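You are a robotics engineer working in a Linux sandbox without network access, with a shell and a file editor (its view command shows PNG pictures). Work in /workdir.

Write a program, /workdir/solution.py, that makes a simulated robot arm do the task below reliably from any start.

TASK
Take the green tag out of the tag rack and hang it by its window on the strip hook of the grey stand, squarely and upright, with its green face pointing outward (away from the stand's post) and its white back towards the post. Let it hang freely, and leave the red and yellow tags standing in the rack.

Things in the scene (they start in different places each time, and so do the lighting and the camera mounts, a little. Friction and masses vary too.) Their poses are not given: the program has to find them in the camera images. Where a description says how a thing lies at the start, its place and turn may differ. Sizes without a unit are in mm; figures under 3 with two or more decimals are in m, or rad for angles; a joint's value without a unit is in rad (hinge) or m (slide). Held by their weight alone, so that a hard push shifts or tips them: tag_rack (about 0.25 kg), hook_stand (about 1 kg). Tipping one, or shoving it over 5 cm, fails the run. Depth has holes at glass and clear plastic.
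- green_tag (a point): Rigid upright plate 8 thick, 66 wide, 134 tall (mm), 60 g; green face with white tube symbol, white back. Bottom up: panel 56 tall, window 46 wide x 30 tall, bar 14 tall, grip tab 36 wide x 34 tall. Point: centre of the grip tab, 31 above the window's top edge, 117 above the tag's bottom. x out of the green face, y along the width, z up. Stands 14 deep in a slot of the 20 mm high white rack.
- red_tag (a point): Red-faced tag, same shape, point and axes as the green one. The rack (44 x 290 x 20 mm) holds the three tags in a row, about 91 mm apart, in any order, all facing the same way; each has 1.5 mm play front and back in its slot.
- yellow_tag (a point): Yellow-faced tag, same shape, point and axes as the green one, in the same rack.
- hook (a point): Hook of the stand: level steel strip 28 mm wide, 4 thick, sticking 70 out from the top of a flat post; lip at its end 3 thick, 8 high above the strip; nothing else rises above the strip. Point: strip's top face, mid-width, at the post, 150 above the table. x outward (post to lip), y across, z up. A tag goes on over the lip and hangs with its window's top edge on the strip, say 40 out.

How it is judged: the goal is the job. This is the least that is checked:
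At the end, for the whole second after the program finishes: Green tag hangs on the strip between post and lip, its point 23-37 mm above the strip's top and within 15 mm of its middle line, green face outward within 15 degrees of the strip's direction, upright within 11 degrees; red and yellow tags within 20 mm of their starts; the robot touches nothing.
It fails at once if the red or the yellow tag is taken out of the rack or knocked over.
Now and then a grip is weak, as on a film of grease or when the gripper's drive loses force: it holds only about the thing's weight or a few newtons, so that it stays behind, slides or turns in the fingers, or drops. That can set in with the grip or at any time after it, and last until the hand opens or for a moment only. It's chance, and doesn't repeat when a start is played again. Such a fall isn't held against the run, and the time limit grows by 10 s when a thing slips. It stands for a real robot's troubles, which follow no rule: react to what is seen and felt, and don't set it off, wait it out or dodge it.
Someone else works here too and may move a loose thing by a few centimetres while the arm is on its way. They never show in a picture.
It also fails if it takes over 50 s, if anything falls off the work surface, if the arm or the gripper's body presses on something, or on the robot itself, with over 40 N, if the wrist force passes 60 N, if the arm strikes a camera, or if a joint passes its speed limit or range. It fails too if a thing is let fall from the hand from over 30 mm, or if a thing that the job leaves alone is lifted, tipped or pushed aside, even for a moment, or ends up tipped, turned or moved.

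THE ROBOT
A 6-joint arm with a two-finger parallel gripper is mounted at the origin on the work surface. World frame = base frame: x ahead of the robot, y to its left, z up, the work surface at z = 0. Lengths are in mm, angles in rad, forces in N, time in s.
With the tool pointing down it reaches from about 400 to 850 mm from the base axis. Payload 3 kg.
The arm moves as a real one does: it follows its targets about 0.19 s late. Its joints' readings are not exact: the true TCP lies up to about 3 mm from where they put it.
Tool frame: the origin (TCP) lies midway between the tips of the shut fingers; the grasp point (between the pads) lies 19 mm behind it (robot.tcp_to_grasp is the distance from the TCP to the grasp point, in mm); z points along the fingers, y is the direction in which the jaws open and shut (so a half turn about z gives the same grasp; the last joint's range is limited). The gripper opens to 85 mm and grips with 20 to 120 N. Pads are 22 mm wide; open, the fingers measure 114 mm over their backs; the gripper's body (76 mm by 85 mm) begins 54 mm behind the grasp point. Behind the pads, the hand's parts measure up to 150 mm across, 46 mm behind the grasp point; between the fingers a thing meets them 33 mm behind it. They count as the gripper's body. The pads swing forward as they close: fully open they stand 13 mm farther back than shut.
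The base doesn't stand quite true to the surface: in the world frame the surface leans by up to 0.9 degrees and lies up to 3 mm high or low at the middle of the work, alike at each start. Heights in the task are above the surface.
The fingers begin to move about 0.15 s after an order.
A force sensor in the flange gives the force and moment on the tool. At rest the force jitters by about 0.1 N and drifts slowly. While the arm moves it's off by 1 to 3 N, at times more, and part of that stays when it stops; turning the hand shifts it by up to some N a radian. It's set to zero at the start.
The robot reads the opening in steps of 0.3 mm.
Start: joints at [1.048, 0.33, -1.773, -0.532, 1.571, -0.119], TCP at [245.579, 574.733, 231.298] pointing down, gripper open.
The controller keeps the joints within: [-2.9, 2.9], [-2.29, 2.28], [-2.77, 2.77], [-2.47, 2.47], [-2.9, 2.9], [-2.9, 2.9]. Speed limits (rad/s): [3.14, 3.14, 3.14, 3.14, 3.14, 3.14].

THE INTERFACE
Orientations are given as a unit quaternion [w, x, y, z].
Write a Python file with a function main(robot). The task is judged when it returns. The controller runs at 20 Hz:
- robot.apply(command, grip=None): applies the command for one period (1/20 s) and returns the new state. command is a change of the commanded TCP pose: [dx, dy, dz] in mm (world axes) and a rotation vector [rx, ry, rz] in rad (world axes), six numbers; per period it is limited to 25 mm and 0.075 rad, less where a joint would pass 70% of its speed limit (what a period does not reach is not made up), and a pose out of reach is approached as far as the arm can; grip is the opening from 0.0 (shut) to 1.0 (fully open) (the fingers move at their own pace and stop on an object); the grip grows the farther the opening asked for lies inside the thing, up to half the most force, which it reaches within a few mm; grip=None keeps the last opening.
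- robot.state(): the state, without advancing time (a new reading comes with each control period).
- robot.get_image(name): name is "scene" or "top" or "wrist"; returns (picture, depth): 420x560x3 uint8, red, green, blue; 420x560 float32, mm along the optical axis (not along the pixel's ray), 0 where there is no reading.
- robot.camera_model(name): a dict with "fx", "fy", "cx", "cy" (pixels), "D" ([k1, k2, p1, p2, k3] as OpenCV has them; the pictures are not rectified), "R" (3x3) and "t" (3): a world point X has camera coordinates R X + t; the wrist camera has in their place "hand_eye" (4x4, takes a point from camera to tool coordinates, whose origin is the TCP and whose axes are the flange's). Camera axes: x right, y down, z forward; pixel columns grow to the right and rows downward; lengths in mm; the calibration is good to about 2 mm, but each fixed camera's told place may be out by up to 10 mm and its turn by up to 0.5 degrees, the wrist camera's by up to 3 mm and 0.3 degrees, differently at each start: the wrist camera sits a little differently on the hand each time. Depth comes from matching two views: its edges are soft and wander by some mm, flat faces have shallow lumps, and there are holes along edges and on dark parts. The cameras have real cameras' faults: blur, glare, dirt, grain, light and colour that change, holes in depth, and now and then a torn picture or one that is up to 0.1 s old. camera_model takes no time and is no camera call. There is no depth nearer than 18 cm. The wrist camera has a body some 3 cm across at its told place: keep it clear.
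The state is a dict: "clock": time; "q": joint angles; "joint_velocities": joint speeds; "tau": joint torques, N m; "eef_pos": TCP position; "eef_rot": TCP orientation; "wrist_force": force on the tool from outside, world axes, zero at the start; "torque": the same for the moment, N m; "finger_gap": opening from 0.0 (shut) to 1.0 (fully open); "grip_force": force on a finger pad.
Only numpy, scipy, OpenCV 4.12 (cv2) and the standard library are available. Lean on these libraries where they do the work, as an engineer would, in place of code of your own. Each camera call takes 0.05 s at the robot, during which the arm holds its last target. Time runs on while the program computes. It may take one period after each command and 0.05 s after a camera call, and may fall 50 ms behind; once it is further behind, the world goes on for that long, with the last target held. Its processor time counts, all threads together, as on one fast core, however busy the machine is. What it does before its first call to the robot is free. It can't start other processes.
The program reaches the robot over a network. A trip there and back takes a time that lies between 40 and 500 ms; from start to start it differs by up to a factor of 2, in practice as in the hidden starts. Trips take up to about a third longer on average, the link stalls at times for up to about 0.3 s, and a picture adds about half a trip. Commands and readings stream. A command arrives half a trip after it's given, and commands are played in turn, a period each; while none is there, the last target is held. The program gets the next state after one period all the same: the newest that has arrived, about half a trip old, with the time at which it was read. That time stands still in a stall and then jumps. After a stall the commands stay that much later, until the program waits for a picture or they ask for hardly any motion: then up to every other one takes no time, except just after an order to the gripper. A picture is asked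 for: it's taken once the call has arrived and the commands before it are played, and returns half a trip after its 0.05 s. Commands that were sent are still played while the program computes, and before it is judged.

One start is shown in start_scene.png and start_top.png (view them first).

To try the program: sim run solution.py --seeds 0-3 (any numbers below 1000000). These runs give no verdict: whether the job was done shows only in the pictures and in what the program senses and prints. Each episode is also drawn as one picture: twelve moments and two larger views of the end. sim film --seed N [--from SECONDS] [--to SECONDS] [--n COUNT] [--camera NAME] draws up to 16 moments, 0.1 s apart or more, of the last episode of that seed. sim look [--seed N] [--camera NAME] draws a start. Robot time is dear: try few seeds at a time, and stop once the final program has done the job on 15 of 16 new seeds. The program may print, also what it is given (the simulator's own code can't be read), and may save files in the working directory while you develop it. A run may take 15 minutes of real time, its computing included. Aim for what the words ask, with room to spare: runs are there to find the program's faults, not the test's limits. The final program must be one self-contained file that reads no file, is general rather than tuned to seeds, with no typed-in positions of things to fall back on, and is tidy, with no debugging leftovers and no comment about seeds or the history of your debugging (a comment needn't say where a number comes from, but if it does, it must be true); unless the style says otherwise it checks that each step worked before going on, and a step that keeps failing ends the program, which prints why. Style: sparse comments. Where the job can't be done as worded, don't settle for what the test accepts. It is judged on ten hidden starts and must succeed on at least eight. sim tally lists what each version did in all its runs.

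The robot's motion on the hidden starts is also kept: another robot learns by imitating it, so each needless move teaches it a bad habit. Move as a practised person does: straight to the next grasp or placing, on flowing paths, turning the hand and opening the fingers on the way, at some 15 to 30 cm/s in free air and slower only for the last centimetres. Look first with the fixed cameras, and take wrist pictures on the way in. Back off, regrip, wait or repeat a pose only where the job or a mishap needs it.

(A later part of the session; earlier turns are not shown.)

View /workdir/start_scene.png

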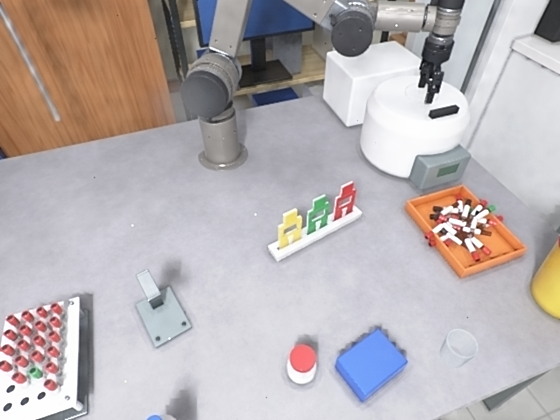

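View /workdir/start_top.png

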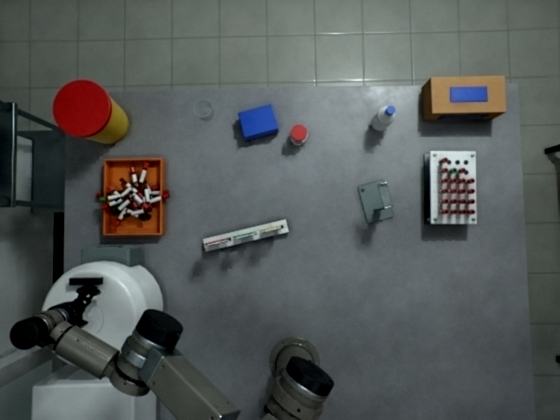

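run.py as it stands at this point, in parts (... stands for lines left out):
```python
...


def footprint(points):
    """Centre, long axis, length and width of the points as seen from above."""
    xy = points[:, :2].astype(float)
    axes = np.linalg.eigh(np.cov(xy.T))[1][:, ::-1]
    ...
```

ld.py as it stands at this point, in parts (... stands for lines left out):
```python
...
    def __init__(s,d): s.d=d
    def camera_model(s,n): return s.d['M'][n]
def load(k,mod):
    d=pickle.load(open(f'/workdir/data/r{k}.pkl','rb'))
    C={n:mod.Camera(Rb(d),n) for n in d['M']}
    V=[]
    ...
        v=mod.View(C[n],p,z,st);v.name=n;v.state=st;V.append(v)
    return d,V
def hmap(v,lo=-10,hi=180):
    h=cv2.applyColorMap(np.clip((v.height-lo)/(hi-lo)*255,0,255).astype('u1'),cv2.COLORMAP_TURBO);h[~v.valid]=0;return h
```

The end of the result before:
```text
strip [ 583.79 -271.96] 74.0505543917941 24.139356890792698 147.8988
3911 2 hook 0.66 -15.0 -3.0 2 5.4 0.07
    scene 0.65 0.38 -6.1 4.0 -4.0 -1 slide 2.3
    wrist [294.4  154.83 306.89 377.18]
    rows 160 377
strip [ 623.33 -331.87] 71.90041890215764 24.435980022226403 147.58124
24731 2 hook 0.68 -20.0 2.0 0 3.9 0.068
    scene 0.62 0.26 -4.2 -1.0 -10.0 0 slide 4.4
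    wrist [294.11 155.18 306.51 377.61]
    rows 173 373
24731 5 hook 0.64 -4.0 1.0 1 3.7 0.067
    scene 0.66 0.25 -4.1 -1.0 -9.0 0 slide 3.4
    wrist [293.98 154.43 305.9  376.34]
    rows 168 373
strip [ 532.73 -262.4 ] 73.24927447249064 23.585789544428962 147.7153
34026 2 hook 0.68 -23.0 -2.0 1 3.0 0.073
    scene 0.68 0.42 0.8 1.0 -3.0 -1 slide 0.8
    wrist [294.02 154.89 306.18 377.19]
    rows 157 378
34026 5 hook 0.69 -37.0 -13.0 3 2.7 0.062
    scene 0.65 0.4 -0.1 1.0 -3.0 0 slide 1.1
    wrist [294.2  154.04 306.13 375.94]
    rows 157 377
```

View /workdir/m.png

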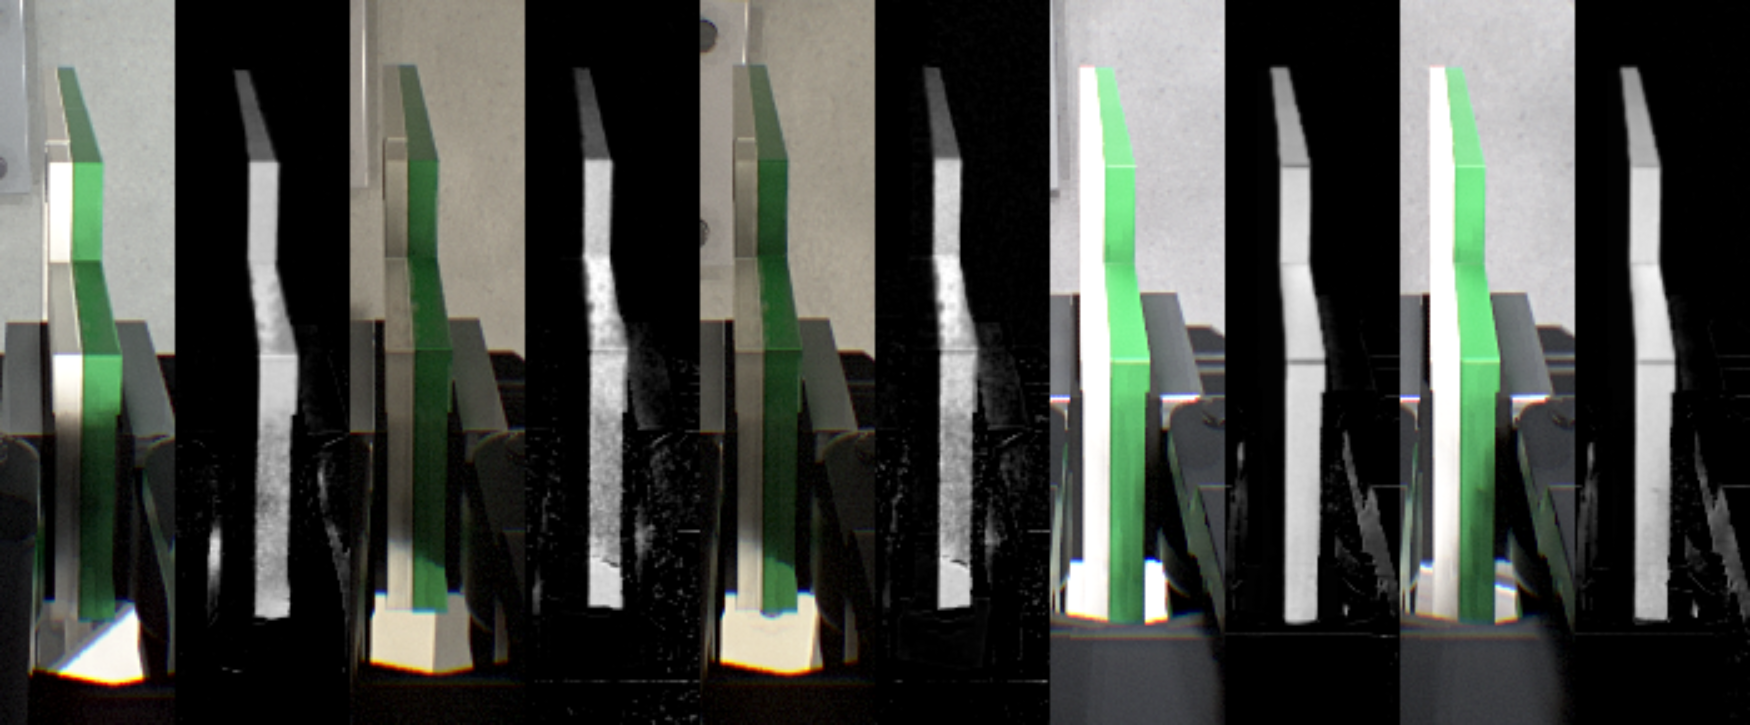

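```bash
cd /workdir; cat > solution.py <<'E'
"""Take the green tag from its rack and hang it on the strip hook.

Lengths are in mm. Poses are 4x4 matrices; the tag's and the hook's frames are those of the task.
A grip is the pose of the hand in the tag's frame.
"""
from itertools import product

import cv2
import numpy as np
from scipy.optimize import least_squares
from scipy.spatial import cKDTree
from scipy.spatial.transform import Rotation

cv2.setNumThreads(1)

PERIOD = 0.05
FULL_OPENING = 85.0
ACCELERATION = 750.0
MM_PER_RAD = 230.0
CARRY_HEIGHT = 275.0
SHOULDER_HEIGHT, SHOULDER_OFFSET = 275.5, 74.2
UPPER_ARM, FOREARM, WRIST_LINK, HAND_LENGTH = 361.9, 314.8, 232.0, 226.9

HOOK_HEIGHT, RACK_HEIGHT, RACKED_TAG_HEIGHT = 150.0, 20.0, 123.0
TAG_TOP, WINDOW_TOP, TAG_BOTTOM = 17.0, -31.0, -117.0
# Stations of the window's top edge: (out from the post, above the strip).
STANDOFF, LINED_UP, AT_LIP, THREADED, HUNG = (135, 45), (102, 28), (90, 18), (40, 18), (40, 1.5)

# Templates, painted in order: (x from, x to, y from, y to, weight).
STRIP = [(-14, 81, -22, 22, -1), (-6, 73, -14, 14, 1)]
RACK = [(-30, 30, -100, 100, -1), (-22, 22, -100, 100, 1)]
TAB = [(-8, 8, -22, 22, -1), (-4, 4, -18, 18, 1)]
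PANEL_RIM = [(-41, 41, -10, 70, -1), (-33, 33, 0, 70, 1), (-24, 24, 10, 70, 0)]
OUTLINE = [(-39, 39, -73, 73, -1), (-33, 33, -67, 33, 1), (-18, 18, 30, 67, 1), (-23, 23, -11, 19, -1)]

# Boxes around the fingers, knuckles, body and camera in the tool frame: (centre, half size).
HAND_BOXES = [((0, 0, -22), (13, 44, 22)), ((0, 0, -72), (22, 74, 28)),
              ((0, 0, -175), (45, 50, 102)), ((66, 0, -147), (25, 30, 25))]


class Failure(Exception):
    """The job cannot go on."""


class Mishap(Exception):
    """A step went wrong and left the hand empty."""


# ---------------------------------------------------------------- geometry

def unit(v):
    return v / np.linalg.norm(v)


def pose(rotation, position=(0, 0, 0)):
    T = np.eye(4)
    T[:3, :3], T[:3, 3] = rotation, position
    return T


def shift(x, y, z):
    return pose(np.eye(3), (x, y, z))


def turn(axis, degrees):
    return pose(Rotation.from_euler(axis, degrees, degrees=True).as_matrix())


def to_world(T, local):
    return np.asarray(local, float) @ T[:3, :3].T + T[:3, 3]


def to_local(T, points):
    return (points - T[:3, 3]) @ T[:3, :3]


def frame(origin, z, towards):
    y = unit(np.cross(z, towards))
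    return pose(np.column_stack([np.cross(y, z), y, z]), origin)


def at_height(T, z):
    return pose(T[:3, :3], (T[0, 3], T[1, 3], z))


def apart(a, b):
    return np.linalg.norm(a[:2, 3] - b[:2, 3])


def tool_pose(state):
    return pose(Rotation.from_quat(np.roll(state["eef_rot"], -1)).as_matrix(), state["eef_pos"])


DOWN = turn("x", 180)
FACE = pose([[0, 0, 1], [1, 0, 0], [0, 1, 0]], (4, 0, 0))
TOP_GRIPS = [shift(0, 0, -17) @ turn("z", angle) @ DOWN for angle in (90, -90)]


def side_grips(tag, tilt):
    """Grips across the tab's edges of a lying tag, with the hand leaning over the tab's end."""
    up = np.sign(tag[2, 0])
    rise = 11 * abs(np.sin(np.radians(tilt))) - 4
    return [shift(up * rise, 0, -2) @ turn("y", -up * (90 + tilt)) @ turn("z", flip) for flip in (0, 180)]


def on_hook(hook, station, lean=0):
    return hook @ shift(station[0], 0, station[1]) @ turn("y", lean) @ shift(0, 0, -WINDOW_TOP)


def solve_arm(hand):
    """Joint angles for a hand pose, and the position of the fourth joint."""
    wrist = to_world(hand, (0, 0, -HAND_LENGTH))
    radius = np.sqrt(max(wrist[:2] @ wrist[:2] - SHOULDER_OFFSET ** 2, 1))
    q1 = np.arctan2(wrist[1], wrist[0]) - np.arctan2(SHOULDER_OFFSET, radius)
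    base = turn("z", np.degrees(q1))
    pitch, roll, spin = Rotation.from_matrix((base.T @ hand @ DOWN)[:3, :3]).as_euler("YXZ")
    r, z = radius - WRIST_LINK * np.cos(pitch), wrist[2] + WRIST_LINK * np.sin(pitch)
    cosine = (r ** 2 + (z - SHOULDER_HEIGHT) ** 2 - UPPER_ARM ** 2 - FOREARM ** 2) / (2 * UPPER_ARM * FOREARM)
    bend = np.arccos(np.clip(cosine, -1, 1))
    q2 = np.arctan2(r, z - SHOULDER_HEIGHT) - np.arctan2(FOREARM * np.sin(bend), UPPER_ARM + FOREARM * np.cos(bend))
    q = np.array([q1, q2, -bend, pitch + np.pi / 2 - q2 - bend, roll + np.pi / 2, -spin])
    return q, to_world(base, (r, SHOULDER_OFFSET, z))


def reachable(hand):
    q, joint = solve_arm(hand)
    in_range = np.all(np.abs(q) < (2.7, 2.1, 2.62, 2.3, 2.7, 2.75)) and q[2] < -0.4 and q[4] > 0.44
    return in_range and joint[2] > 115 and np.hypot(*joint[:2]) > 185


def coordinates(hand):
    """Position, yaw (wound as the last joint needs it) and tilt, all scaled to mm."""
    q, _ = solve_arm(hand)
    axis = np.cross((0, 0, -1), hand[:3, 2])
    tilt = axis / np.sinc(np.arccos(np.clip(-hand[2, 2], -1, 1)) / np.pi)
    x = Rotation.from_rotvec(-tilt).apply(hand[:3, 0])
    yaw = np.unwrap([q[0] - q[5], np.arctan2(x[1], x[0])])[1]
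    return np.r_[hand[:3, 3], MM_PER_RAD * yaw, MM_PER_RAD * tilt[:2]]


def from_coordinates(c):
    rotation = Rotation.from_rotvec(np.r_[c[4:], 0] / MM_PER_RAD) * Rotation.from_euler("z", c[3] / MM_PER_RAD)
    return pose(rotation.as_matrix(), c[:3]) @ DOWN


def straightened(hand, share=1.0):
    return from_coordinates(coordinates(hand) * (1, 1, 1, 1, 1 - share, 1 - share))


def overhead(hand):
    """The pose at carrying height above a hand pose, with as much of its tilt as the arm can reach."""
    for share in (0, 0.25, 0.5, 0.75, 1):
        above = at_height(straightened(hand, share), CARRY_HEIGHT)
        if reachable(above):
            break
    return above


# ---------------------------------------------------------------- motion

def trajectory(poses, speed, radius, braking):
    """One hand pose per period, along a path through the poses with its corners rounded."""
    knots = [coordinates(T) for T in poses]
    inner = [b for a, b, c in zip(knots, knots[1:], knots[2:]) if np.linalg.norm([b - a, b - c], axis=1).min() > 1]
    knots = [knots[0], *inner, knots[-1]]
    path, u = [knots[0]], np.linspace(0, 1, 60)[:, None]
    for i, (a, b, c) in enumerate(zip(knots, knots[1:], knots[2:])):
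        before = min(radius, np.linalg.norm(a - b) * (1 if i == 0 else 0.5))
        after = min(radius, np.linalg.norm(c - b) * (1 if i == len(inner) - 1 else 0.5))
        path.extend(b + (1 - u) ** 2 * before * unit(a - b) + u ** 2 * after * unit(c - b))
    path = np.array(path + [knots[-1]])
    along = np.r_[0, np.cumsum(np.linalg.norm(np.diff(path, axis=0), axis=1))]
    if along[-1] < 0.5:
        return
    s, ds = np.linspace(0, along[-1], 150, retstep=True)
    path = np.column_stack([np.interp(s, along, column) for column in path.T])
    curvature = np.linalg.norm(np.diff(path, 2, axis=0), axis=1) / ds ** 2
    v = np.r_[0, np.minimum(speed, np.sqrt(1.5 * ACCELERATION / (curvature + 1e-9))), 0]
    samples = np.linspace(0, len(s) - 1, 12).astype(int)
    joints = [solve_arm(from_coordinates(c))[0] for c in path[samples]]
    rates = np.abs(np.gradient(joints, s[samples], axis=0)).max(axis=1)
    v = np.minimum(v, 1.6 / np.interp(s, s[samples], rates + 1e-9))
    for i in range(1, len(v)):
        v[i] = min(v[i], (v[i - 1] ** 2 + 2 * ACCELERATION * ds) ** 0.5)
    for i in range(len(v) - 2, -1, -1):
        v[i] = min(v[i], (v[i + 1] ** 2 + 2 * braking * ds) ** 0.5)
    t = np.r_[0, np.cumsum(2 * ds / (v[1:] + v[:-1]))]
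    for now in np.linspace(0, t[-1], int(t[-1] / PERIOD) + 2)[1:]:
        yield from_coordinates(np.array([np.interp(now, t, column) for column in path.T]))


class Arm:
    def __init__(self, robot):
        self.robot = robot
        self.state = robot.state()
        self.target = self.hand
        self.speed = 0.0
        self.holding = False

    @property
    def hand(self):
        return tool_pose(self.state)

    @property
    def gap(self):
        return self.state["finger_gap"] * FULL_OPENING

    def step(self, target=None, opening=None):
        target = self.target if target is None else target
        rotation = Rotation.from_matrix(target[:3, :3] @ self.target[:3, :3].T).as_rotvec()
        last = self.state
        self.state = self.robot.apply(np.r_[target[:3, 3] - self.target[:3, 3], rotation],
                                      None if opening is None else min(opening / FULL_OPENING, 1.0))
        self.target = target
        elapsed = self.state["clock"] - last["clock"]
        if elapsed > 0:
            self.speed = np.linalg.norm(self.state["eef_pos"] - last["eef_pos"]) / elapsed
        if self.holding and self.gap < 4:
            self.holding = False
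            raise Mishap("the tag slipped out of the fingers")

    def move(self, poses, speed=280, radius=90, braking=ACCELERATION, opening=None, blocked=None):
        """Follows the poses; gives way and returns False if `blocked` reports a contact."""
        for i, target in enumerate(trajectory([self.target, *poses], speed, radius, braking)):
            self.step(target, opening if i >= 6 else None)
            if blocked and blocked():
                self.give_way()
                return False
        return True

    def settle(self, within=7, speed=15, blocked=None):
        for _ in range(30):
            if blocked and blocked():
                self.give_way()
                return False
            if np.linalg.norm(self.state["eef_pos"] - self.target[:3, 3]) < within and self.speed < speed:
                break
            self.step()
        return True

    def give_way(self):
        start, end = coordinates(self.target), coordinates(self.hand)
        for c in np.linspace(start, end, int(np.linalg.norm(end - start) / 15) + 2)[1:]:
            self.step(from_coordinates(c))

    def contact_watch(self, force, moment):
        rest = self.state
        return lambda: (np.linalg.norm(self.state["wrist_force"] - rest["wrist_force"]) > force
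                        or np.linalg.norm(self.state["torque"] - rest["torque"]) > moment)

    def open(self, opening, enough):
        self.holding = False
        for _ in range(25):
            self.step(opening=opening)
            if self.gap > enough:
                return
        raise Failure("the fingers do not open")

    def close(self, width):
        """Shuts the fingers on a thing of this width; tells whether the grip is firm."""
        for _ in range(22):
            self.step(opening=0)
            if self.state["grip_force"] > 30 and self.gap < width + 3:
                break
        if abs(self.gap - width) > 4:
            raise Mishap("the fingers did not close on the tab")
        return self.state["grip_force"] > 15


# ---------------------------------------------------------------- vision

class Camera:
    def __init__(self, robot, name):
        self.model = m = robot.camera_model(name)
        self.K = np.array([[m["fx"], 0, m["cx"]], [0, m["fy"], m["cy"]], [0, 0, 1]])
        self.D = np.asarray(m["D"], float)
        x, y = cv2.initInverseRectificationMap(self.K, self.D, None, np.eye(3), (560, 420), cv2.CV_32FC1)
        self.rays = np.dstack([x, y, np.ones_like(x)])


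class View:
    """A picture as world points, heights above the table, and colours balanced on the grey table."""

    def __init__(self, camera, picture, depth, state):
        self.camera, self.hand, m = camera, tool_pose(state), camera.model
        self.pose = self.hand @ m["hand_eye"] if "hand_eye" in m else np.linalg.inv(pose(m["R"], m["t"]))
        self.valid = depth > 0
        self.points = cv2.transform(camera.rays * depth[..., None], self.pose[:3])

        low = self.valid[::5, ::5] & (np.abs(self.points[::5, ::5, 2]) < 45)
        self.usable = low.sum() > 300
        if not self.usable:
            return
        p = self.points[::5, ::5][low].astype(float)
        terms = np.column_stack([p[:, :2], np.ones(len(p))])
        self.plane = np.array([0, 0, np.percentile(p[:, 2], 40)])
        for band in (14, 8, 5, 3.5):
            on_table = np.abs(p[:, 2] - terms @ self.plane) < band
            self.plane = np.linalg.lstsq(terms[on_table], p[on_table, 2], rcond=None)[0]
        a, b, c = self.plane
        self.height = cv2.transform(self.points, np.array([[-a, -b, 1, -c]]))
        self.height[~self.valid] = np.nan

        grey = np.maximum(np.median(picture[::5, ::5][low][on_table], axis=0), 1)
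        self.colour = cv2.GaussianBlur(cv2.transform(picture.astype(np.float32), np.diag(1 / grey)), (3, 3), 0.6)
        red, green, blue = cv2.split(self.colour)
        self.green = np.minimum(green - red, 1.5 * (green - blue)) / (green + 0.15)

    def above_table(self, point):
        return point[2] - self.plane @ (point[0], point[1], 1)

    def level_frame(self, xy, height, facing):
        origin = (xy[0], xy[1], self.plane @ (xy[0], xy[1], 1) + height)
        return frame(origin, unit(np.r_[-self.plane[:2], 1]), (facing[0], facing[1], 0))

    def local_points(self, T):
        return cv2.split(cv2.transform(self.points, np.linalg.inv(T)[:3]))

    def project(self, points):
        local = to_local(self.pose, points)
        return cv2.projectPoints(local, np.zeros(3), np.zeros(3), self.camera.K, self.camera.D)[0][:, 0]


def blobs(mask, least):
    """Pixel indices of the mask's connected parts, largest first."""
    _, labels, stats, _ = cv2.connectedComponentsWithStats(mask.astype(np.uint8))
    for i in 1 + np.argsort(-stats[1:, 4]):
        x, y, w, h, area = stats[i]
        if area < least:
            return
        rows, columns = np.nonzero(labels[y:y + h, x:x + w] == i)
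        yield rows + y, columns + x


def morph(mask, operation, size):
    return cv2.morphologyEx(mask.astype(np.uint8), operation, np.ones((size, size), np.uint8)) > 0


def footprint(points):
    """Centre, long axis, length and width of the points as seen from above."""
    xy = points[:, :2].astype(float)
    axes = np.linalg.eigh(np.cov(xy.T))[1][:, ::-1]
    low, high = np.percentile(xy @ axes, [2, 98], axis=0)
    return axes @ (low + high) / 2, axes[:, 0], *(high - low)


def surface_votes(offset, tolerance):
    """+1 where a ray ends on a surface, -1 where it passes through, 0 where it tells nothing."""
    return (np.abs(offset) < tolerance).astype(np.float32) - (offset < -tolerance)


def match(view, votes, plane, patches, reach, sweep, step, cell=1.0):
    """Slides and turns a template in the xy plane of a pose; returns its best score and pose."""
    half = int(max(np.hypot(max(-x0, x1), max(-y0, y1)) for x0, x1, y0, y1, _ in patches) / cell) + 3
    ticks = np.arange(-half, half + 1) * cell
    template = np.zeros((len(ticks), len(ticks)), np.float32)
    for x0, x1, y0, y1, weight in patches:
        inside = [np.clip(np.minimum(ticks - a, b - ticks) / cell + 0.5, 0, 1) for a, b in ((y0, y1), (x0, x1))]
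        template += (weight - template) * np.outer(*inside)
    template = cv2.GaussianBlur(template, (0, 0), 1.0)
    template /= np.abs(template).sum()

    slides = np.arange(-int(reach / cell), int(reach / cell) + 1) * cell
    corner, size = ticks[0] + slides[0], len(ticks) + len(slides) - 1
    grid = np.linalg.inv(view.pose) @ plane @ shift(corner, corner, 0)
    homography = np.linalg.inv(grid[:3, [0, 1, 3]] * (cell, cell, 1))
    maps = cv2.initUndistortRectifyMap(view.camera.K, view.camera.D, homography, np.eye(3), (size, size), cv2.CV_32FC1)
    flat = cv2.remap(votes.astype(np.float32), *maps, cv2.INTER_LINEAR)
    tie_break = 1e-4 * np.hypot(slides, slides[:, None])

    def fit(angle):
        turned = cv2.warpAffine(template, cv2.getRotationMatrix2D((half, half), -float(angle), 1), template.shape)
        _, score, _, (i, j) = cv2.minMaxLoc(cv2.matchTemplate(flat, turned, cv2.TM_CCORR) - tie_break)
        return score, angle, slides[i], slides[j]

    best = max(map(fit, np.arange(-sweep, sweep + step / 2, step)))
    for finer in (step / 2, step / 4):
        best = max(best, fit(best[1] - finer), fit(best[1] + finer))
    score, angle, x, y = best
    return score, plane @ shift(x, y, 0) @ turn("z", angle)


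def spot_standing_tag(scene):
    green = (scene.green > 0.11) & (scene.height > 25) & (scene.height < 160)
    for blob in blobs(morph(green, cv2.MORPH_DILATE, 5), 150):
        points, heights = scene.points[blob][green[blob]], scene.height[blob][green[blob]]
        if len(points) < 40 or np.percentile(heights, 97) < 110 or np.percentile(heights, 5) > 70:
            continue
        centre, along, length, _ = footprint(points)
        if not 30 < length < 110:
            continue
        row = scene.points[(scene.height > 50) & (scene.height < 135)][:, :2] - centre
        row = row[np.hypot(*row.T) < 215]
        angles = np.arctan2(along[1], along[0]) + np.radians(np.arange(-20, 21))
        normals = np.array([-np.sin(angles), np.cos(angles)])
        normal = normals[:, np.exp(-(row @ normals / 6) ** 2).sum(axis=0).argmax()]
        normal = normal * np.sign(normal @ (scene.pose[:2, 3] - centre))
        return scene.level_frame(centre - 3 * normal, RACKED_TAG_HEIGHT, normal)
    return None


def spot_hook(scene, top):
    for view in (scene, top):
        for blob in blobs(view.height > HOOK_HEIGHT - 12, 80):
            heights = view.height[blob]
            if abs(np.median(heights) - HOOK_HEIGHT) > 8 or np.percentile(heights, 95) > HOOK_HEIGHT + 20:
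                continue
            centre, axis, length, width = footprint(view.points[blob])
            if not (58 < length < 90 and 14 < width < 36 and 300 < np.hypot(*centre) < 850):
                continue
            x, y, z = scene.local_points(scene.level_frame(centre, 0, axis))
            below = scene.valid & (z > 30) & (z < 120) & (np.abs(x) < 55)
            if np.count_nonzero(below & (np.abs(np.abs(y) - 38) < 10)) > 150:
                continue
            post = x[below & (np.abs(y) < 20) & (np.abs(x) > 20)]
            # A post that is not seen is hidden behind the strip, which then points at the camera.
            outward = -np.median(post) if len(post) > 30 else axis @ (scene.pose[:2, 3] - centre)
            axis = axis * np.sign(outward)
            return view.level_frame(centre - 33 * axis, HOOK_HEIGHT, axis)
    return None


def measure_hook(view, guess, cell=1.0):
    plane = view.level_frame(guess[:2, 3], HOOK_HEIGHT, guess[:2, 0])
    votes = surface_votes(view.height - HOOK_HEIGHT - 2, 9)
    score, hook = match(view, votes, plane, STRIP, 66, 20, 5, cell=3)
    if score > 0.25:
        score, hook = match(view, votes, hook, STRIP, 6, 2, 2, cell)
    return hook if score > 0.4 else None


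def measure_tab(view, guess, lowest):
    """Pose of the upright green tag, from the top face of its grip tab."""
    tops = [(np.percentile(view.green[blob], 80), blob)
            for blob in blobs((view.height > lowest) & (view.height < lowest + 30), 150)
            if np.linalg.norm(np.median(view.points[blob], axis=0)[:2] - guess[:2, 3]) < 70]
    greenness, blob = max(tops, key=lambda top: top[0], default=(0, None))
    if greenness < 0.05:
        return None
    height = np.percentile(view.height[blob], 60)
    plane = view.level_frame(np.median(view.points[blob], axis=0), height, guess[:2, 0])
    score, top = match(view, surface_votes(view.height - height, 5), plane, TAB, 15, 28, 4, cell=0.6)
    return top @ shift(0, 0, -TAG_TOP) if score > 0.35 else None


def measure_standing_tag(view, guess):
    """Pose of the tag when upright in its slot, and how far its tab leans from there."""
    tab = measure_tab(view, guess, 129)
    if tab is None:
        return None
    plane = view.level_frame(tab[:2, 3], RACK_HEIGHT, tab[:2, 0])
    score, rack = match(view, surface_votes(view.height - RACK_HEIGHT, 4), plane, RACK, 30, 6, 2, cell=1.5)
    if score < 0.15:
        return tab, 0
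    tag, lean = pose(rack[:3, :3], tab[:3, 3]), to_local(rack, tab[:3, 3])[0]
    return (tag @ shift(-lean, 0, 0), abs(lean)) if abs(lean) > 6 else (tag, 0)


def slipped(grip, slide, angle):
    return shift(0, 0, slide) @ turn("x", -angle) @ grip


def slip_from_wrist(view, grip):
    """Slide and turn of the held tag, from the two ends of its green edge."""
    def ends(slip):
        side = np.sign(grip[1, 0])
        tag = view.hand @ np.linalg.inv(slipped(grip, *slip))
        return view.project(to_world(tag, [(2, 33 * side, TAG_BOTTOM), (2, -18 * side, TAG_TOP)]))

    left, right = np.sort(ends((0, 0))[:, 0]).astype(int)
    green = view.green[:, left - 6:right + 7]
    level = np.percentile(green[200:300], 90)
    threshold = np.interp(np.arange(len(green)), (200, 270), (0.15, 0.4))[:, None] * level
    edge = next(blobs(morph(green > np.maximum(threshold, 0.025), cv2.MORPH_OPEN, 4), 600), None)
    if edge is None:
        return None
    rows = edge[0].min() - 0.5, edge[0].max() + 0.5
    return least_squares(lambda slip: ends(slip)[:, 1] - rows, (0, 0), method="lm", xtol=1e-2, ftol=1e-2).x


def slip_from_scene(scene, wrist, grip):
    """Slide and turn of the held tag, from the rim of its green panel."""
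    bottom = scene.hand @ np.linalg.inv(grip) @ shift(0, 0, TAG_BOTTOM) @ FACE
    x, y, z = scene.local_points(bottom)
    near = scene.valid & (np.abs(x) < 70) & (np.abs(y - 20) < 70) & (np.abs(z) < 22)
    level = np.percentile(scene.green[near], 75) if near.sum() > 200 else 0
    if level < 0.08:
        return None
    offset = np.median(z[near & (scene.green > level / 2)])
    votes = np.clip(2 * scene.green / level - 1, -1, 1) * ~(scene.valid & (z > offset + 10))
    score, seen = match(scene, votes, bottom @ shift(0, 0, offset), PANEL_RIM, 60, 30, 3)
    if score < 0.45:
        return None
    angle = np.degrees(np.arcsin(seen[:3, 0] @ bottom[:3, 1]))
    tab = (0, -TAG_BOTTOM, 0)
    return np.array([wrist.above_table(to_world(bottom, tab)) - scene.above_table(to_world(seen, tab)), angle])


def spot_fallen_tag(scene, before):
    """Places where something flat and green or pale has appeared, likeliest first."""
    rise = np.clip(np.nan_to_num(scene.height - before.height), -10, 10)
    greener = scene.green - before.green > 0.1
    paler = scene.colour.min(axis=2) > 1.15 * np.maximum(before.colour.min(axis=2), 0.9)
    evidence = (rise / 8 + 1.5 * greener + 0.7 * paler) * (np.abs(scene.height - 60) < 70)
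    evidence = cv2.blur(evidence.astype(np.float32), (11, 11))
    radius = np.hypot(scene.points[..., 0], scene.points[..., 1])
    found = blobs((evidence > 0.55) & (scene.height < 130) & (radius > 200) & (radius < 900), 120)
    found = sorted(found, key=lambda blob: -evidence[blob].sum())
    return [np.median(scene.points[blob], axis=0) for blob in found[:3]] or None


def measure_fallen_tag(view, place):
    near = np.linalg.norm(view.points[..., :2] - place[:2], axis=2) < 90
    points = view.points[near & (view.height > 5) & (view.height < 145)][::5].astype(float)
    random, best = np.random.default_rng(0), (0, None)
    for _ in range(4):
        if len(points) < 200:
            break
        a, b, c = random.choice(points, (3, 200))
        normals = np.cross(b - a, c - a)
        inliers = np.abs(points @ normals.T - np.sum(a * normals, axis=1)) < 1.2 * np.linalg.norm(normals, axis=1)
        inliers = inliers[:, inliers.sum(axis=0).argmax()]
        normal, _, along = np.linalg.eigh(np.cov(points[inliers].T))[1].T
        plane = frame(points[inliers].mean(axis=0), normal * np.sign(normal[2]), along)
        votes = surface_votes(view.local_points(plane)[2], 3.5) * view.valid
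        _, face = match(view, votes, plane, OUTLINE, 60, 180, 8, cell=3)
        best = max(best, match(view, votes, face, OUTLINE, 5, 2, 2), key=lambda fit: fit[0])
        points = points[~inliers]
    score, face = best
    if score < 0.45:
        return None
    x, y, z = view.local_points(face)
    panel = (np.abs(x) < 30) & (np.abs(y + 40) < 25) & (np.abs(z) < 4)
    tag = face @ shift(0, 50, 0) @ np.linalg.inv(FACE)
    return tag if np.median(view.green[panel]) > 0.07 else tag @ turn("z", 180)


# ---------------------------------------------------------------- regripping a fallen tag

class Surroundings:
    """What stands around a fallen tag, for choosing grips and a place to lay it."""

    def __init__(self, tag, wrist, scene, top):
        self.centre = to_world(tag, (0, 0, -50))
        close = wrist.points[::3, ::3][wrist.height[::3, ::3] > 12]
        close = close[np.any(np.abs(to_local(tag, close) - (0, 0, -50)) > (12, 39, 73), axis=1)]
        far = scene.points[::2, ::2][np.abs(scene.height[::2, ::2] - 125) < 110]
        far = far[np.linalg.norm(far[:, :2] - self.centre[:2], axis=1) > 100]
        # Glass shows only as holes in the depth.
        rays = top.camera.rays[morph(~top.valid, cv2.MORPH_OPEN, 7)][::4] @ top.pose[:3, :3].T
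        glass = [top.pose[:3, 3] + rays * (z - top.pose[2, 3]) / rays[:, 2:] for z in (20, 50, 80)]
        self.points = np.vstack([close, far, *glass])
        self.ground_plan = cKDTree(self.points[:, :2])
        self.table = cKDTree(scene.points[::4, ::4][np.abs(scene.height[::4, ::4]) < 5][:, :2])
        self.wrist = wrist

    def admits(self, hand):
        if not reachable(hand) or hand[2, 2] > -0.48:
            return False
        camera = to_world(hand, HAND_BOXES[-1][0])
        if self.wrist.above_table(camera) < 50:
            return False
        if np.linalg.norm(self.points - solve_arm(hand)[1], axis=1).min() < 110:
            return False
        for lift in (0, 40, 80):
            local = to_local(shift(0, 0, lift) @ hand, self.points)
            local = local[np.abs(local[:, 0]) < 95]
            if sum(np.all(np.abs(local - centre) < half, axis=1).sum() for centre, half in HAND_BOXES) > 3:
                return False
        return True

    def hanging_grips(self, tag, hook):
        """Grips with which the tag can go straight onto the hook, and the lean it needs there."""
        for lean, tilt in product((0, 9, 18), (45, 57, 35, 25)):
            if tilt + lean < 40:
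                continue
            lean = -lean * np.sign(tag[2, 0])
            grips = [grip for grip in side_grips(tag, tilt)
                     if all(reachable(on_hook(hook, station, lean) @ grip) for station in (LINED_UP, HUNG))
                     and self.admits(tag @ grip)]
            if grips:
                return grips, lean
        return None

    def better_place(self, tag, hook):
        """A grip, and a clear place to lay the tag from where it can be hung."""
        grips = [grip for tilt in (0, 20, -20, 40, -35, 60) for grip in side_grips(tag, tilt) if self.admits(tag @ grip)]
        spots = self.centre[:2] + np.array(list(product(range(-320, 321, 40), repeat=2)))
        spots = spots[(self.ground_plan.query(spots)[0] > 105) & (np.abs(np.hypot(*spots.T) - 540) < 110)]
        for corner in product((-60, 60), repeat=2):
            spots = spots[self.table.query(spots + corner)[0] < 25]
        spots = sorted(spots, key=lambda spot: np.linalg.norm(spot - self.centre[:2]))[:4]
        lying = turn("y", 90) @ turn("z", 180 if tag[2, 0] > 0 else 0) @ shift(0, 0, 50)
        for spot, angle in product(spots, (0, 45, -45, 90, -90, 135, -135, 180)):
            middle = self.wrist.level_frame(spot, 6, tag[:2, 2]) @ turn("z", angle)
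            grip = next((grip for grip in grips if self.admits(middle @ lying @ grip)), None)
            if grip is not None and all(self.hanging_grips(middle @ turn("z", error) @ lying, hook) for error in (-6, 6)):
                return grip, middle @ lying
        raise Failure("the fallen tag lies where it cannot be gripped safely")


# ---------------------------------------------------------------- the job

class Job:
    def __init__(self, robot):
        self.robot = robot
        self.cameras = {name: Camera(robot, name) for name in ("scene", "top", "wrist")}
        self.views = {}
        self.arm = Arm(robot)
        self.top = self.find("top", "the table", lambda view: view)
        self.tag = self.find("scene", "the green tag", spot_standing_tag)
        self.first_scene = self.views["scene"]
        self.hook = spot_hook(self.first_scene, self.top)
        if self.hook is None:
            self.hook = self.find("scene", "the hook", spot_hook, self.top)
        self.hook_measured = self.gripped_once = False
        self.grip, self.width, self.lean = None, 8, 0

    def look(self, name, finder, *args, tries=2):
        for _ in range(tries):
            view = View(self.cameras[name], *self.robot.get_image(name), self.robot.state())
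            if view.usable:
                self.views[name] = view
                found = finder(view, *args)
                if found is not None:
                    return found
        return None

    def find(self, name, what, finder, *args):
        found = self.look(name, finder, *args, tries=4)
        if found is None:
            raise Failure(f"the {name} camera does not show {what}")
        return found

    def run(self):
        action = self.hang_standing_tag
        for _ in range(6):
            try:
                action()
            except Mishap as mishap:
                print(f"Recovering: {mishap}.")
            self.let_go()
            action = self.next_action()
            if action is None:
                return
        raise Failure("the tag is still not hanging after six attempts")

    def next_action(self):
        if apart(self.arm.target, self.hook) < 130:
            tag = self.look("wrist", measure_tab, on_hook(self.hook, HUNG), HOOK_HEIGHT + 36)
            if tag is not None:
                self.tag = tag
                out, side, up = to_local(self.hook, tag[:3, 3])
                square = tag[:3, 0] @ self.hook[:3, 0] > np.cos(np.radians(11))
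                return None if square and 5 < out < 66 and abs(side) < 13 and 25 < up < 36 else self.rehang_tag
        if not self.gripped_once:
            self.tag = self.find("scene", "the green tag", spot_standing_tag)
            return self.hang_standing_tag
        tag = self.look("scene", spot_standing_tag)
        if tag is None:
            return self.hang_fallen_tag
        self.tag = tag
        return self.hang_standing_tag

    def travel(self, goal, **options):
        start = self.arm.target
        if np.linalg.norm(np.delete(coordinates(start) - coordinates(goal), 2)) < 60:
            self.arm.move([goal], **options)
        else:
            self.arm.move([at_height(straightened(start), CARRY_HEIGHT), overhead(goal), goal], **options)

    def hover(self, place):
        above = pose(straightened(self.arm.target)[:3, :3], (place[0], place[1], CARRY_HEIGHT))
        q6 = solve_arm(above)[0][0] - coordinates(self.arm.target)[3] / MM_PER_RAD
        above = above @ turn("z", np.degrees(np.clip(q6, -2.5, 2.5) - q6)) @ shift(-30, 0, 0)
        above[:2, 3] *= np.clip(np.hypot(*above[:2, 3]), 370, 820) / np.hypot(*above[:2, 3])
        self.travel(above)
        self.arm.settle()

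    def least_turn(self, tag, grips):
        yaw = coordinates(self.arm.target)[3]
        return min(grips, key=lambda grip: abs(coordinates(tag @ grip)[3] - yaw))

    def top_grip(self, tag):
        def wind(grip):
            places = tag, on_hook(self.hook, STANDOFF), on_hook(self.hook, HUNG)
            return max(abs(solve_arm(place @ grip)[0][5]) for place in places)

        return self.least_turn(tag, [grip for grip in TOP_GRIPS if wind(grip) < 2.7] or [min(TOP_GRIPS, key=wind)])

    def grasp(self, tag, grip, width, opening, lean=0):
        arm, hand = self.arm, tag @ grip
        self.grip, self.width, self.lean = grip, width, lean
        touched = arm.contact_watch(10, 1.0)
        if not (arm.move([shift(0, 0, 55) @ hand, hand], 170, 30, 400, opening, touched)
                and arm.settle(3, 40, touched)):
            if np.linalg.norm(arm.target[:3, 3] - hand[:3, 3]) > 6:
                raise Mishap("the fingers met something on the way to the tab")
        if not arm.close(width):
            print("Recovering: the grip is weak.")
            arm.open(width + 14, width + 8)
            arm.close(width)
        arm.holding = self.gripped_once = True

    def let_go(self):
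        arm = self.arm
        arm.open(max(self.width + 24, arm.gap), self.width + 6)
        hand = arm.target
        clear = at_height(straightened(hand), max(hand[2, 3], CARRY_HEIGHT - 12))
        arm.move([shift(0, 0, 50) @ hand, clear] if hand[2, 3] + 50 < clear[2, 3] else [clear], radius=20)
        arm.settle(speed=30)

    def hang_standing_tag(self):
        grip = self.top_grip(self.tag)
        # From a little to one side, the fingers cast no depth shadow on the tab.
        self.travel(self.tag @ grip @ shift(-8, 6, -105), opening=45)
        self.arm.settle()
        found = self.look("wrist", measure_standing_tag, self.tag)
        if found is not None:
            tag, lean = found
            self.hook = self.views["wrist"].level_frame(self.hook[:2, 3], HOOK_HEIGHT, self.hook[:2, 0])
            self.grasp(tag, grip, 8, max(45, 30 + 2 * lean))
            self.travel(self.station(STANDOFF))
            self.arm.settle(20, 100)
            self.update_hook(cell=2, tries=1)
            self.hang()
        elif self.gripped_once:
            self.hang_fallen_tag()
        else:
            raise Mishap("the tag is not where it was seen")

    def hang_fallen_tag(self):
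        places = self.find("scene", "the fallen tag", spot_fallen_tag, self.first_scene)
        if not self.hook_measured:
            self.hover(to_world(self.hook, (35, 0, 0)))
            self.hook = self.find("wrist", "the hook", measure_hook, self.hook)
            self.hook_measured = True
        for place in places:
            self.hover(place)
            tag = self.look("wrist", measure_fallen_tag, place)
            if tag is not None:
                break
        else:
            raise Failure("the wrist camera does not show the fallen tag")
        around = Surroundings(tag, self.views["wrist"], self.views["scene"], self.top)
        direct = around.hanging_grips(tag, self.hook)
        if direct:
            grips, lean = direct
            self.pick_up(tag, self.least_turn(tag, grips), lean)
            self.travel(self.station(LINED_UP))
            self.hang()
        else:
            grip, place = around.better_place(tag, self.hook)
            self.pick_up(tag, grip)
            self.travel(place @ grip, braking=300)
            self.arm.settle()

    def pick_up(self, tag, grip, lean=0):
        self.travel(shift(0, 0, 55) @ tag @ grip, opening=58)
        self.grasp(tag, grip, 36, 58, lean)

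    def rehang_tag(self):
        print("Recovering: the tag hangs askew.")
        self.grasp(self.tag, self.top_grip(self.tag), 8, 32)
        out = to_local(self.hook, self.tag[:3, 3])[0]
        self.arm.move([self.station(s) for s in ((out, THREADED[1]), THREADED, HUNG)], 50, 6)
        self.arm.settle(2.5)

    def station(self, station, slip=(0, 0)):
        return on_hook(self.hook, station, self.lean) @ slipped(self.grip, *slip)

    def update_hook(self, cell=1.0, tries=2):
        hook = self.look("wrist", measure_hook, self.hook, cell, tries=tries)
        if hook is not None:
            self.hook = hook
        return hook is not None

    def take_aim(self, slip, bumped):
        """Measures the hook anew and returns how the tag has moved in the fingers."""
        if self.width > 8:
            self.update_hook(tries=1)
            seen = self.look("scene", slip_from_scene, self.views["wrist"], self.grip, tries=1)
            return slip if seen is None else (seen[0], 0)
        if not self.update_hook():
            self.arm.move([at_height(self.station(STANDOFF), CARRY_HEIGHT)])
            self.arm.settle()
            self.hook = self.find("wrist", "the hook", measure_hook, self.hook)
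            self.arm.move([overhead(self.station(LINED_UP, slip)), self.station(LINED_UP, slip)], radius=30)
            self.arm.settle()
        self.hook_measured = True
        edge = slip_from_wrist(self.views["wrist"], self.grip)
        if edge is not None and np.abs(edge).max() < 3.5 and not bumped:
            return edge
        face = self.look("scene", slip_from_scene, self.views["wrist"], self.grip)
        if face is None:
            return slip if edge is None else edge
        return (face + edge) / 2 if edge is not None and np.abs(face - edge).max() < 6 else face

    def hang(self):
        arm, slip = self.arm, (0, 0)

        def window():
            tag = arm.hand @ np.linalg.inv(slipped(self.grip, *slip))
            return to_local(self.hook, to_world(tag, (0, 0, WINDOW_TOP)))

        for attempt in range(3):
            arm.move([self.station(LINED_UP, slip)], 150)
            arm.settle()
            slip = self.take_aim(slip, attempt > 0)
            _, side, up = window()
            entry = AT_LIP if np.hypot(side, up - LINED_UP[1]) < 8 else (LINED_UP[0], AT_LIP[1])
            brushed, pressed = arm.contact_watch(8, 0.35), arm.contact_watch(8, 1.5)

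            def blocked():
                return brushed() if window()[0] > 64 else pressed()

            if arm.move([self.station(s, slip) for s in (entry, THREADED, HUNG)], 75, 10, blocked=blocked):
                arm.settle(3, 25, blocked)
            if window()[0] < 58:
                return
            print("Recovering: the tag met the lip.")
        raise Failure("the tag does not go over the lip")


def main(robot):
    try:
        Job(robot).run()
        print("The green tag hangs on the hook.")
    except Failure as failure:
        print(f"Stopped: {failure}.")
E
cat > trace.py <<'E'

np.set_printoptions(precision=1,suppress=True)
def _f(x):
    if isinstance(x,np.ndarray) and x.shape==(4,4): return f'<{x[:3,3]} yaw {np.degrees(np.arctan2(x[1,0],x[0,0])):.1f} x {x[2,0]:.2f}>'
    if isinstance(x,(tuple,list)): return '('+', '.join(map(_f,x))+')'
    if isinstance(x,(float,np.floating)): return f'{x:.2f}'
    return str(x)
_J=[];_S=[]
def _t(n,f):
    def g(*a,**k):
        _S.clear();r=f(*a,**k);print(f"{_J[0].robot.state()['clock'] if _J else 0:.1f}",n,_f(r),_f(_S));return r
    return g
_m=match
def match(*a,**k):
    r=_m(*a,**k);_S.append(r[0]);return r
for _n in 'spot_standing_tag spot_hook measure_hook measure_standing_tag slip_from_wrist slip_from_scene spot_fallen_tag measure_fallen_tag'.split(): globals()[_n]=_t(_n,globals()[_n])
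_run=Job.run
def _r(s):
    _J.append(s);_run(s);print('FINAL',_f(np.linalg.inv(s.hook)@s.tag))
Job.run=_r
_pu=Job.pick_up
def _p(s,tag,grip,lean=0):
    print('pick_up tilt',round(np.degrees(np.arcsin(-grip[2,2]))),'lean',lean,'tabdir',tag[:3,2]);_pu(s,tag,grip,lean)
Job.pick_up=_p
E
sed -i 's/v.name=n;/v.name=n;v.picture=p;/; s/np.clip((v.height-lo)/np.clip((np.nan_to_num(v.height)-lo)/' ld.py
cat solution.py trace.py rec.py > run.py; sim run run.py --seeds 23-26
```

```text
seed 23: ran (14.0 s, 0.08 s of it while the program computed)
  peaks (forces smoothed over 0.04 s; joint_speed as a share of its limit): {'wrist_N': 3.07, 'joint_speed': 0.22}; upsets: ['hook_stand was moved 27 mm at 8.0 s']
  printed:
    0.0 spot_standing_tag <[519.8 425.3 123.9] yaw -12.6 x -0.01> ()
    0.0 spot_hook <[ 554.8 -256.3  154.2] yaw -27.3 x -0.01> ()
    2.6 measure_standing_tag (<[531.2 412.4 123.1] yaw -15.6 x -0.01>, 0) (0.60, 0.21)
    8.5 measure_hook <[ 578.7 -242.7  152.4] yaw -29.3 x -0.00> (0.82, 0.83)
    9.4 measure_hook <[ 578.7 -242.7  155.4] yaw -26.8 x -0.00> (0.70, 0.71)
    9.4 slip_from_wrist [-0.2 -1.2] ()
    FINAL <[41.9  0.6 31.2] yaw -0.0 x 0.00>
    The green tag hangs on the hook.
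    saved 3911
seed 24: ran (14.17 s, 0.08 s of it while the program computed)
  peaks (forces smoothed over 0.04 s; joint_speed as a share of its limit): {'wrist_N': 2.72, 'joint_speed': 0.35}; upsets: ['hook_stand was moved 35 mm at 8.1 s']
  printed:
    0.0 spot_standing_tag <[424.4 161.4 119.8] yaw 23.4 x -0.02> ()
    0.0 spot_hook <[ 499.9 -266.1  151. ] yaw 6.4 x -0.01> ()
    3.5 measure_standing_tag (<[434.3 159.1 122.2] yaw 25.9 x -0.01>, 0) (0.50, 0.32)
    8.4 measure_hook <[ 467.5 -281.8  151.1] yaw 6.4 x -0.01> (0.69, 0.69)
    9.6 measure_hook <[ 465.5 -282.   153.9] yaw 8.9 x -0.01> (0.68, 0.69)
    9.6 slip_from_wrist [-1.1 -0.5] ()
    FINAL <[38.3  1.4 30.6] yaw -0.0 x -0.00>
    The green tag hangs on the hook.
    saved 34026
seed 25: ran (14.23 s, 0.07 s of it while the program computed)
  peaks (forces smoothed over 0.04 s; joint_speed as a share of its limit): {'wrist_N': 2.36, 'joint_speed': 0.34}
  printed:
    0.0 spot_standing_tag <[459.9  82.9 119.9] yaw -1.3 x -0.01> ()
    0.0 spot_hook <[ 591.  -326.9  148.3] yaw -6.5 x -0.01> ()
    3.5 measure_standing_tag (<[469.2  81.9 123.7] yaw -4.4 x -0.01>, 0) (0.66, 0.37)
    8.8 measure_hook <[ 593.1 -326.1  154. ] yaw -6.5 x -0.01> (0.80, 0.82)
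    9.7 measure_hook <[ 592.2 -324.1  154.4] yaw -7.0 x -0.01> (0.69, 0.70)
    9.7 slip_from_wrist [-0.2 -1.2] ()
    FINAL <[38.1  1.8 30.8] yaw -0.0 x 0.00>
    The green tag hangs on the hook.
    saved 24731
seed 26: ran (13.21 s, 0.08 s of it while the program computed)
  peaks (forces smoothed over 0.04 s; joint_speed as a share of its limit): {'wrist_N': 2.59, 'joint_speed': 0.32}
  printed:
    0.0 spot_standing_tag <[484.2 365.7 116.9] yaw 23.3 x -0.01> ()
    0.0 spot_hook <[ 573.  -103.9  144.8] yaw 20.8 x -0.01> ()
    2.9 measure_standing_tag (<[489.9 355.4 121.9] yaw 22.3 x -0.01>, 0) (0.61, 0.27)
    7.8 measure_hook <[ 574.4 -116.2  150.6] yaw 23.3 x -0.01> (0.77, 0.81)
    8.8 measure_hook <[ 574.4 -116.2  152.4] yaw 23.3 x -0.01> (0.70, 0.70)
    8.8 slip_from_wrist [-0.7 -1.1] ()
    FINAL <[40.   0.5 30.8] yaw -0.0 x -0.00>
    The green tag hangs on the hook.
    saved 19824
seed 23 drawn, picture: /workdir/pics/film_20_23.png
seed 24 drawn, picture: /workdir/pics/film_20_24.png
seed 25 drawn, picture: /workdir/pics/film_20_25.png
seed 26 drawn, picture: /workdir/pics/film_20_26.png
4 run
```

View /workdir/pics/film_20_24.png

```bash
cd /workdir; cat > plot.py <<'E'
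from ld import *;import sys
ks=sys.argv[1:];im=np.full((300*len(ks),1700,3),255,'u1')
for j,k in enumerate(ks):
    d=pickle.load(open(f'data/r{k}.pkl','rb'));S=[l[2] for l in d['log']]
    t,i=np.unique([s['clock'] for s in S],return_index=True);S=[S[a] for a in i]
    P=np.array([s['eef_pos'] for s in S]);v=np.linalg.norm(np.gradient(P,t,axis=0),axis=1)
    for y,c in ((v*.9,(255,0,0)),(P[:,2],(0,150,0)),(np.array([np.linalg.norm(s['torque']) for s in S])*300,(0,0,255)),(np.array([s['finger_gap'] for s in S])*170,(0,0,0)),(np.array([s['grip_force'] for s in S]),(200,0,200))):
        cv2.polylines(im,[np.c_[t*1690/t[-1],j*300+295-y].astype('i4')],False,c,1,cv2.LINE_AA)
    for s in range(int(t[-1])+1): cv2.putText(im,str(s),(int(s*1690/t[-1]),j*300+12),0,.4,(0,0,0))
cv2.imwrite('m.png',im)
E
python3 plot.py 3911 34026 24731 19824
```

View /workdir/m.png

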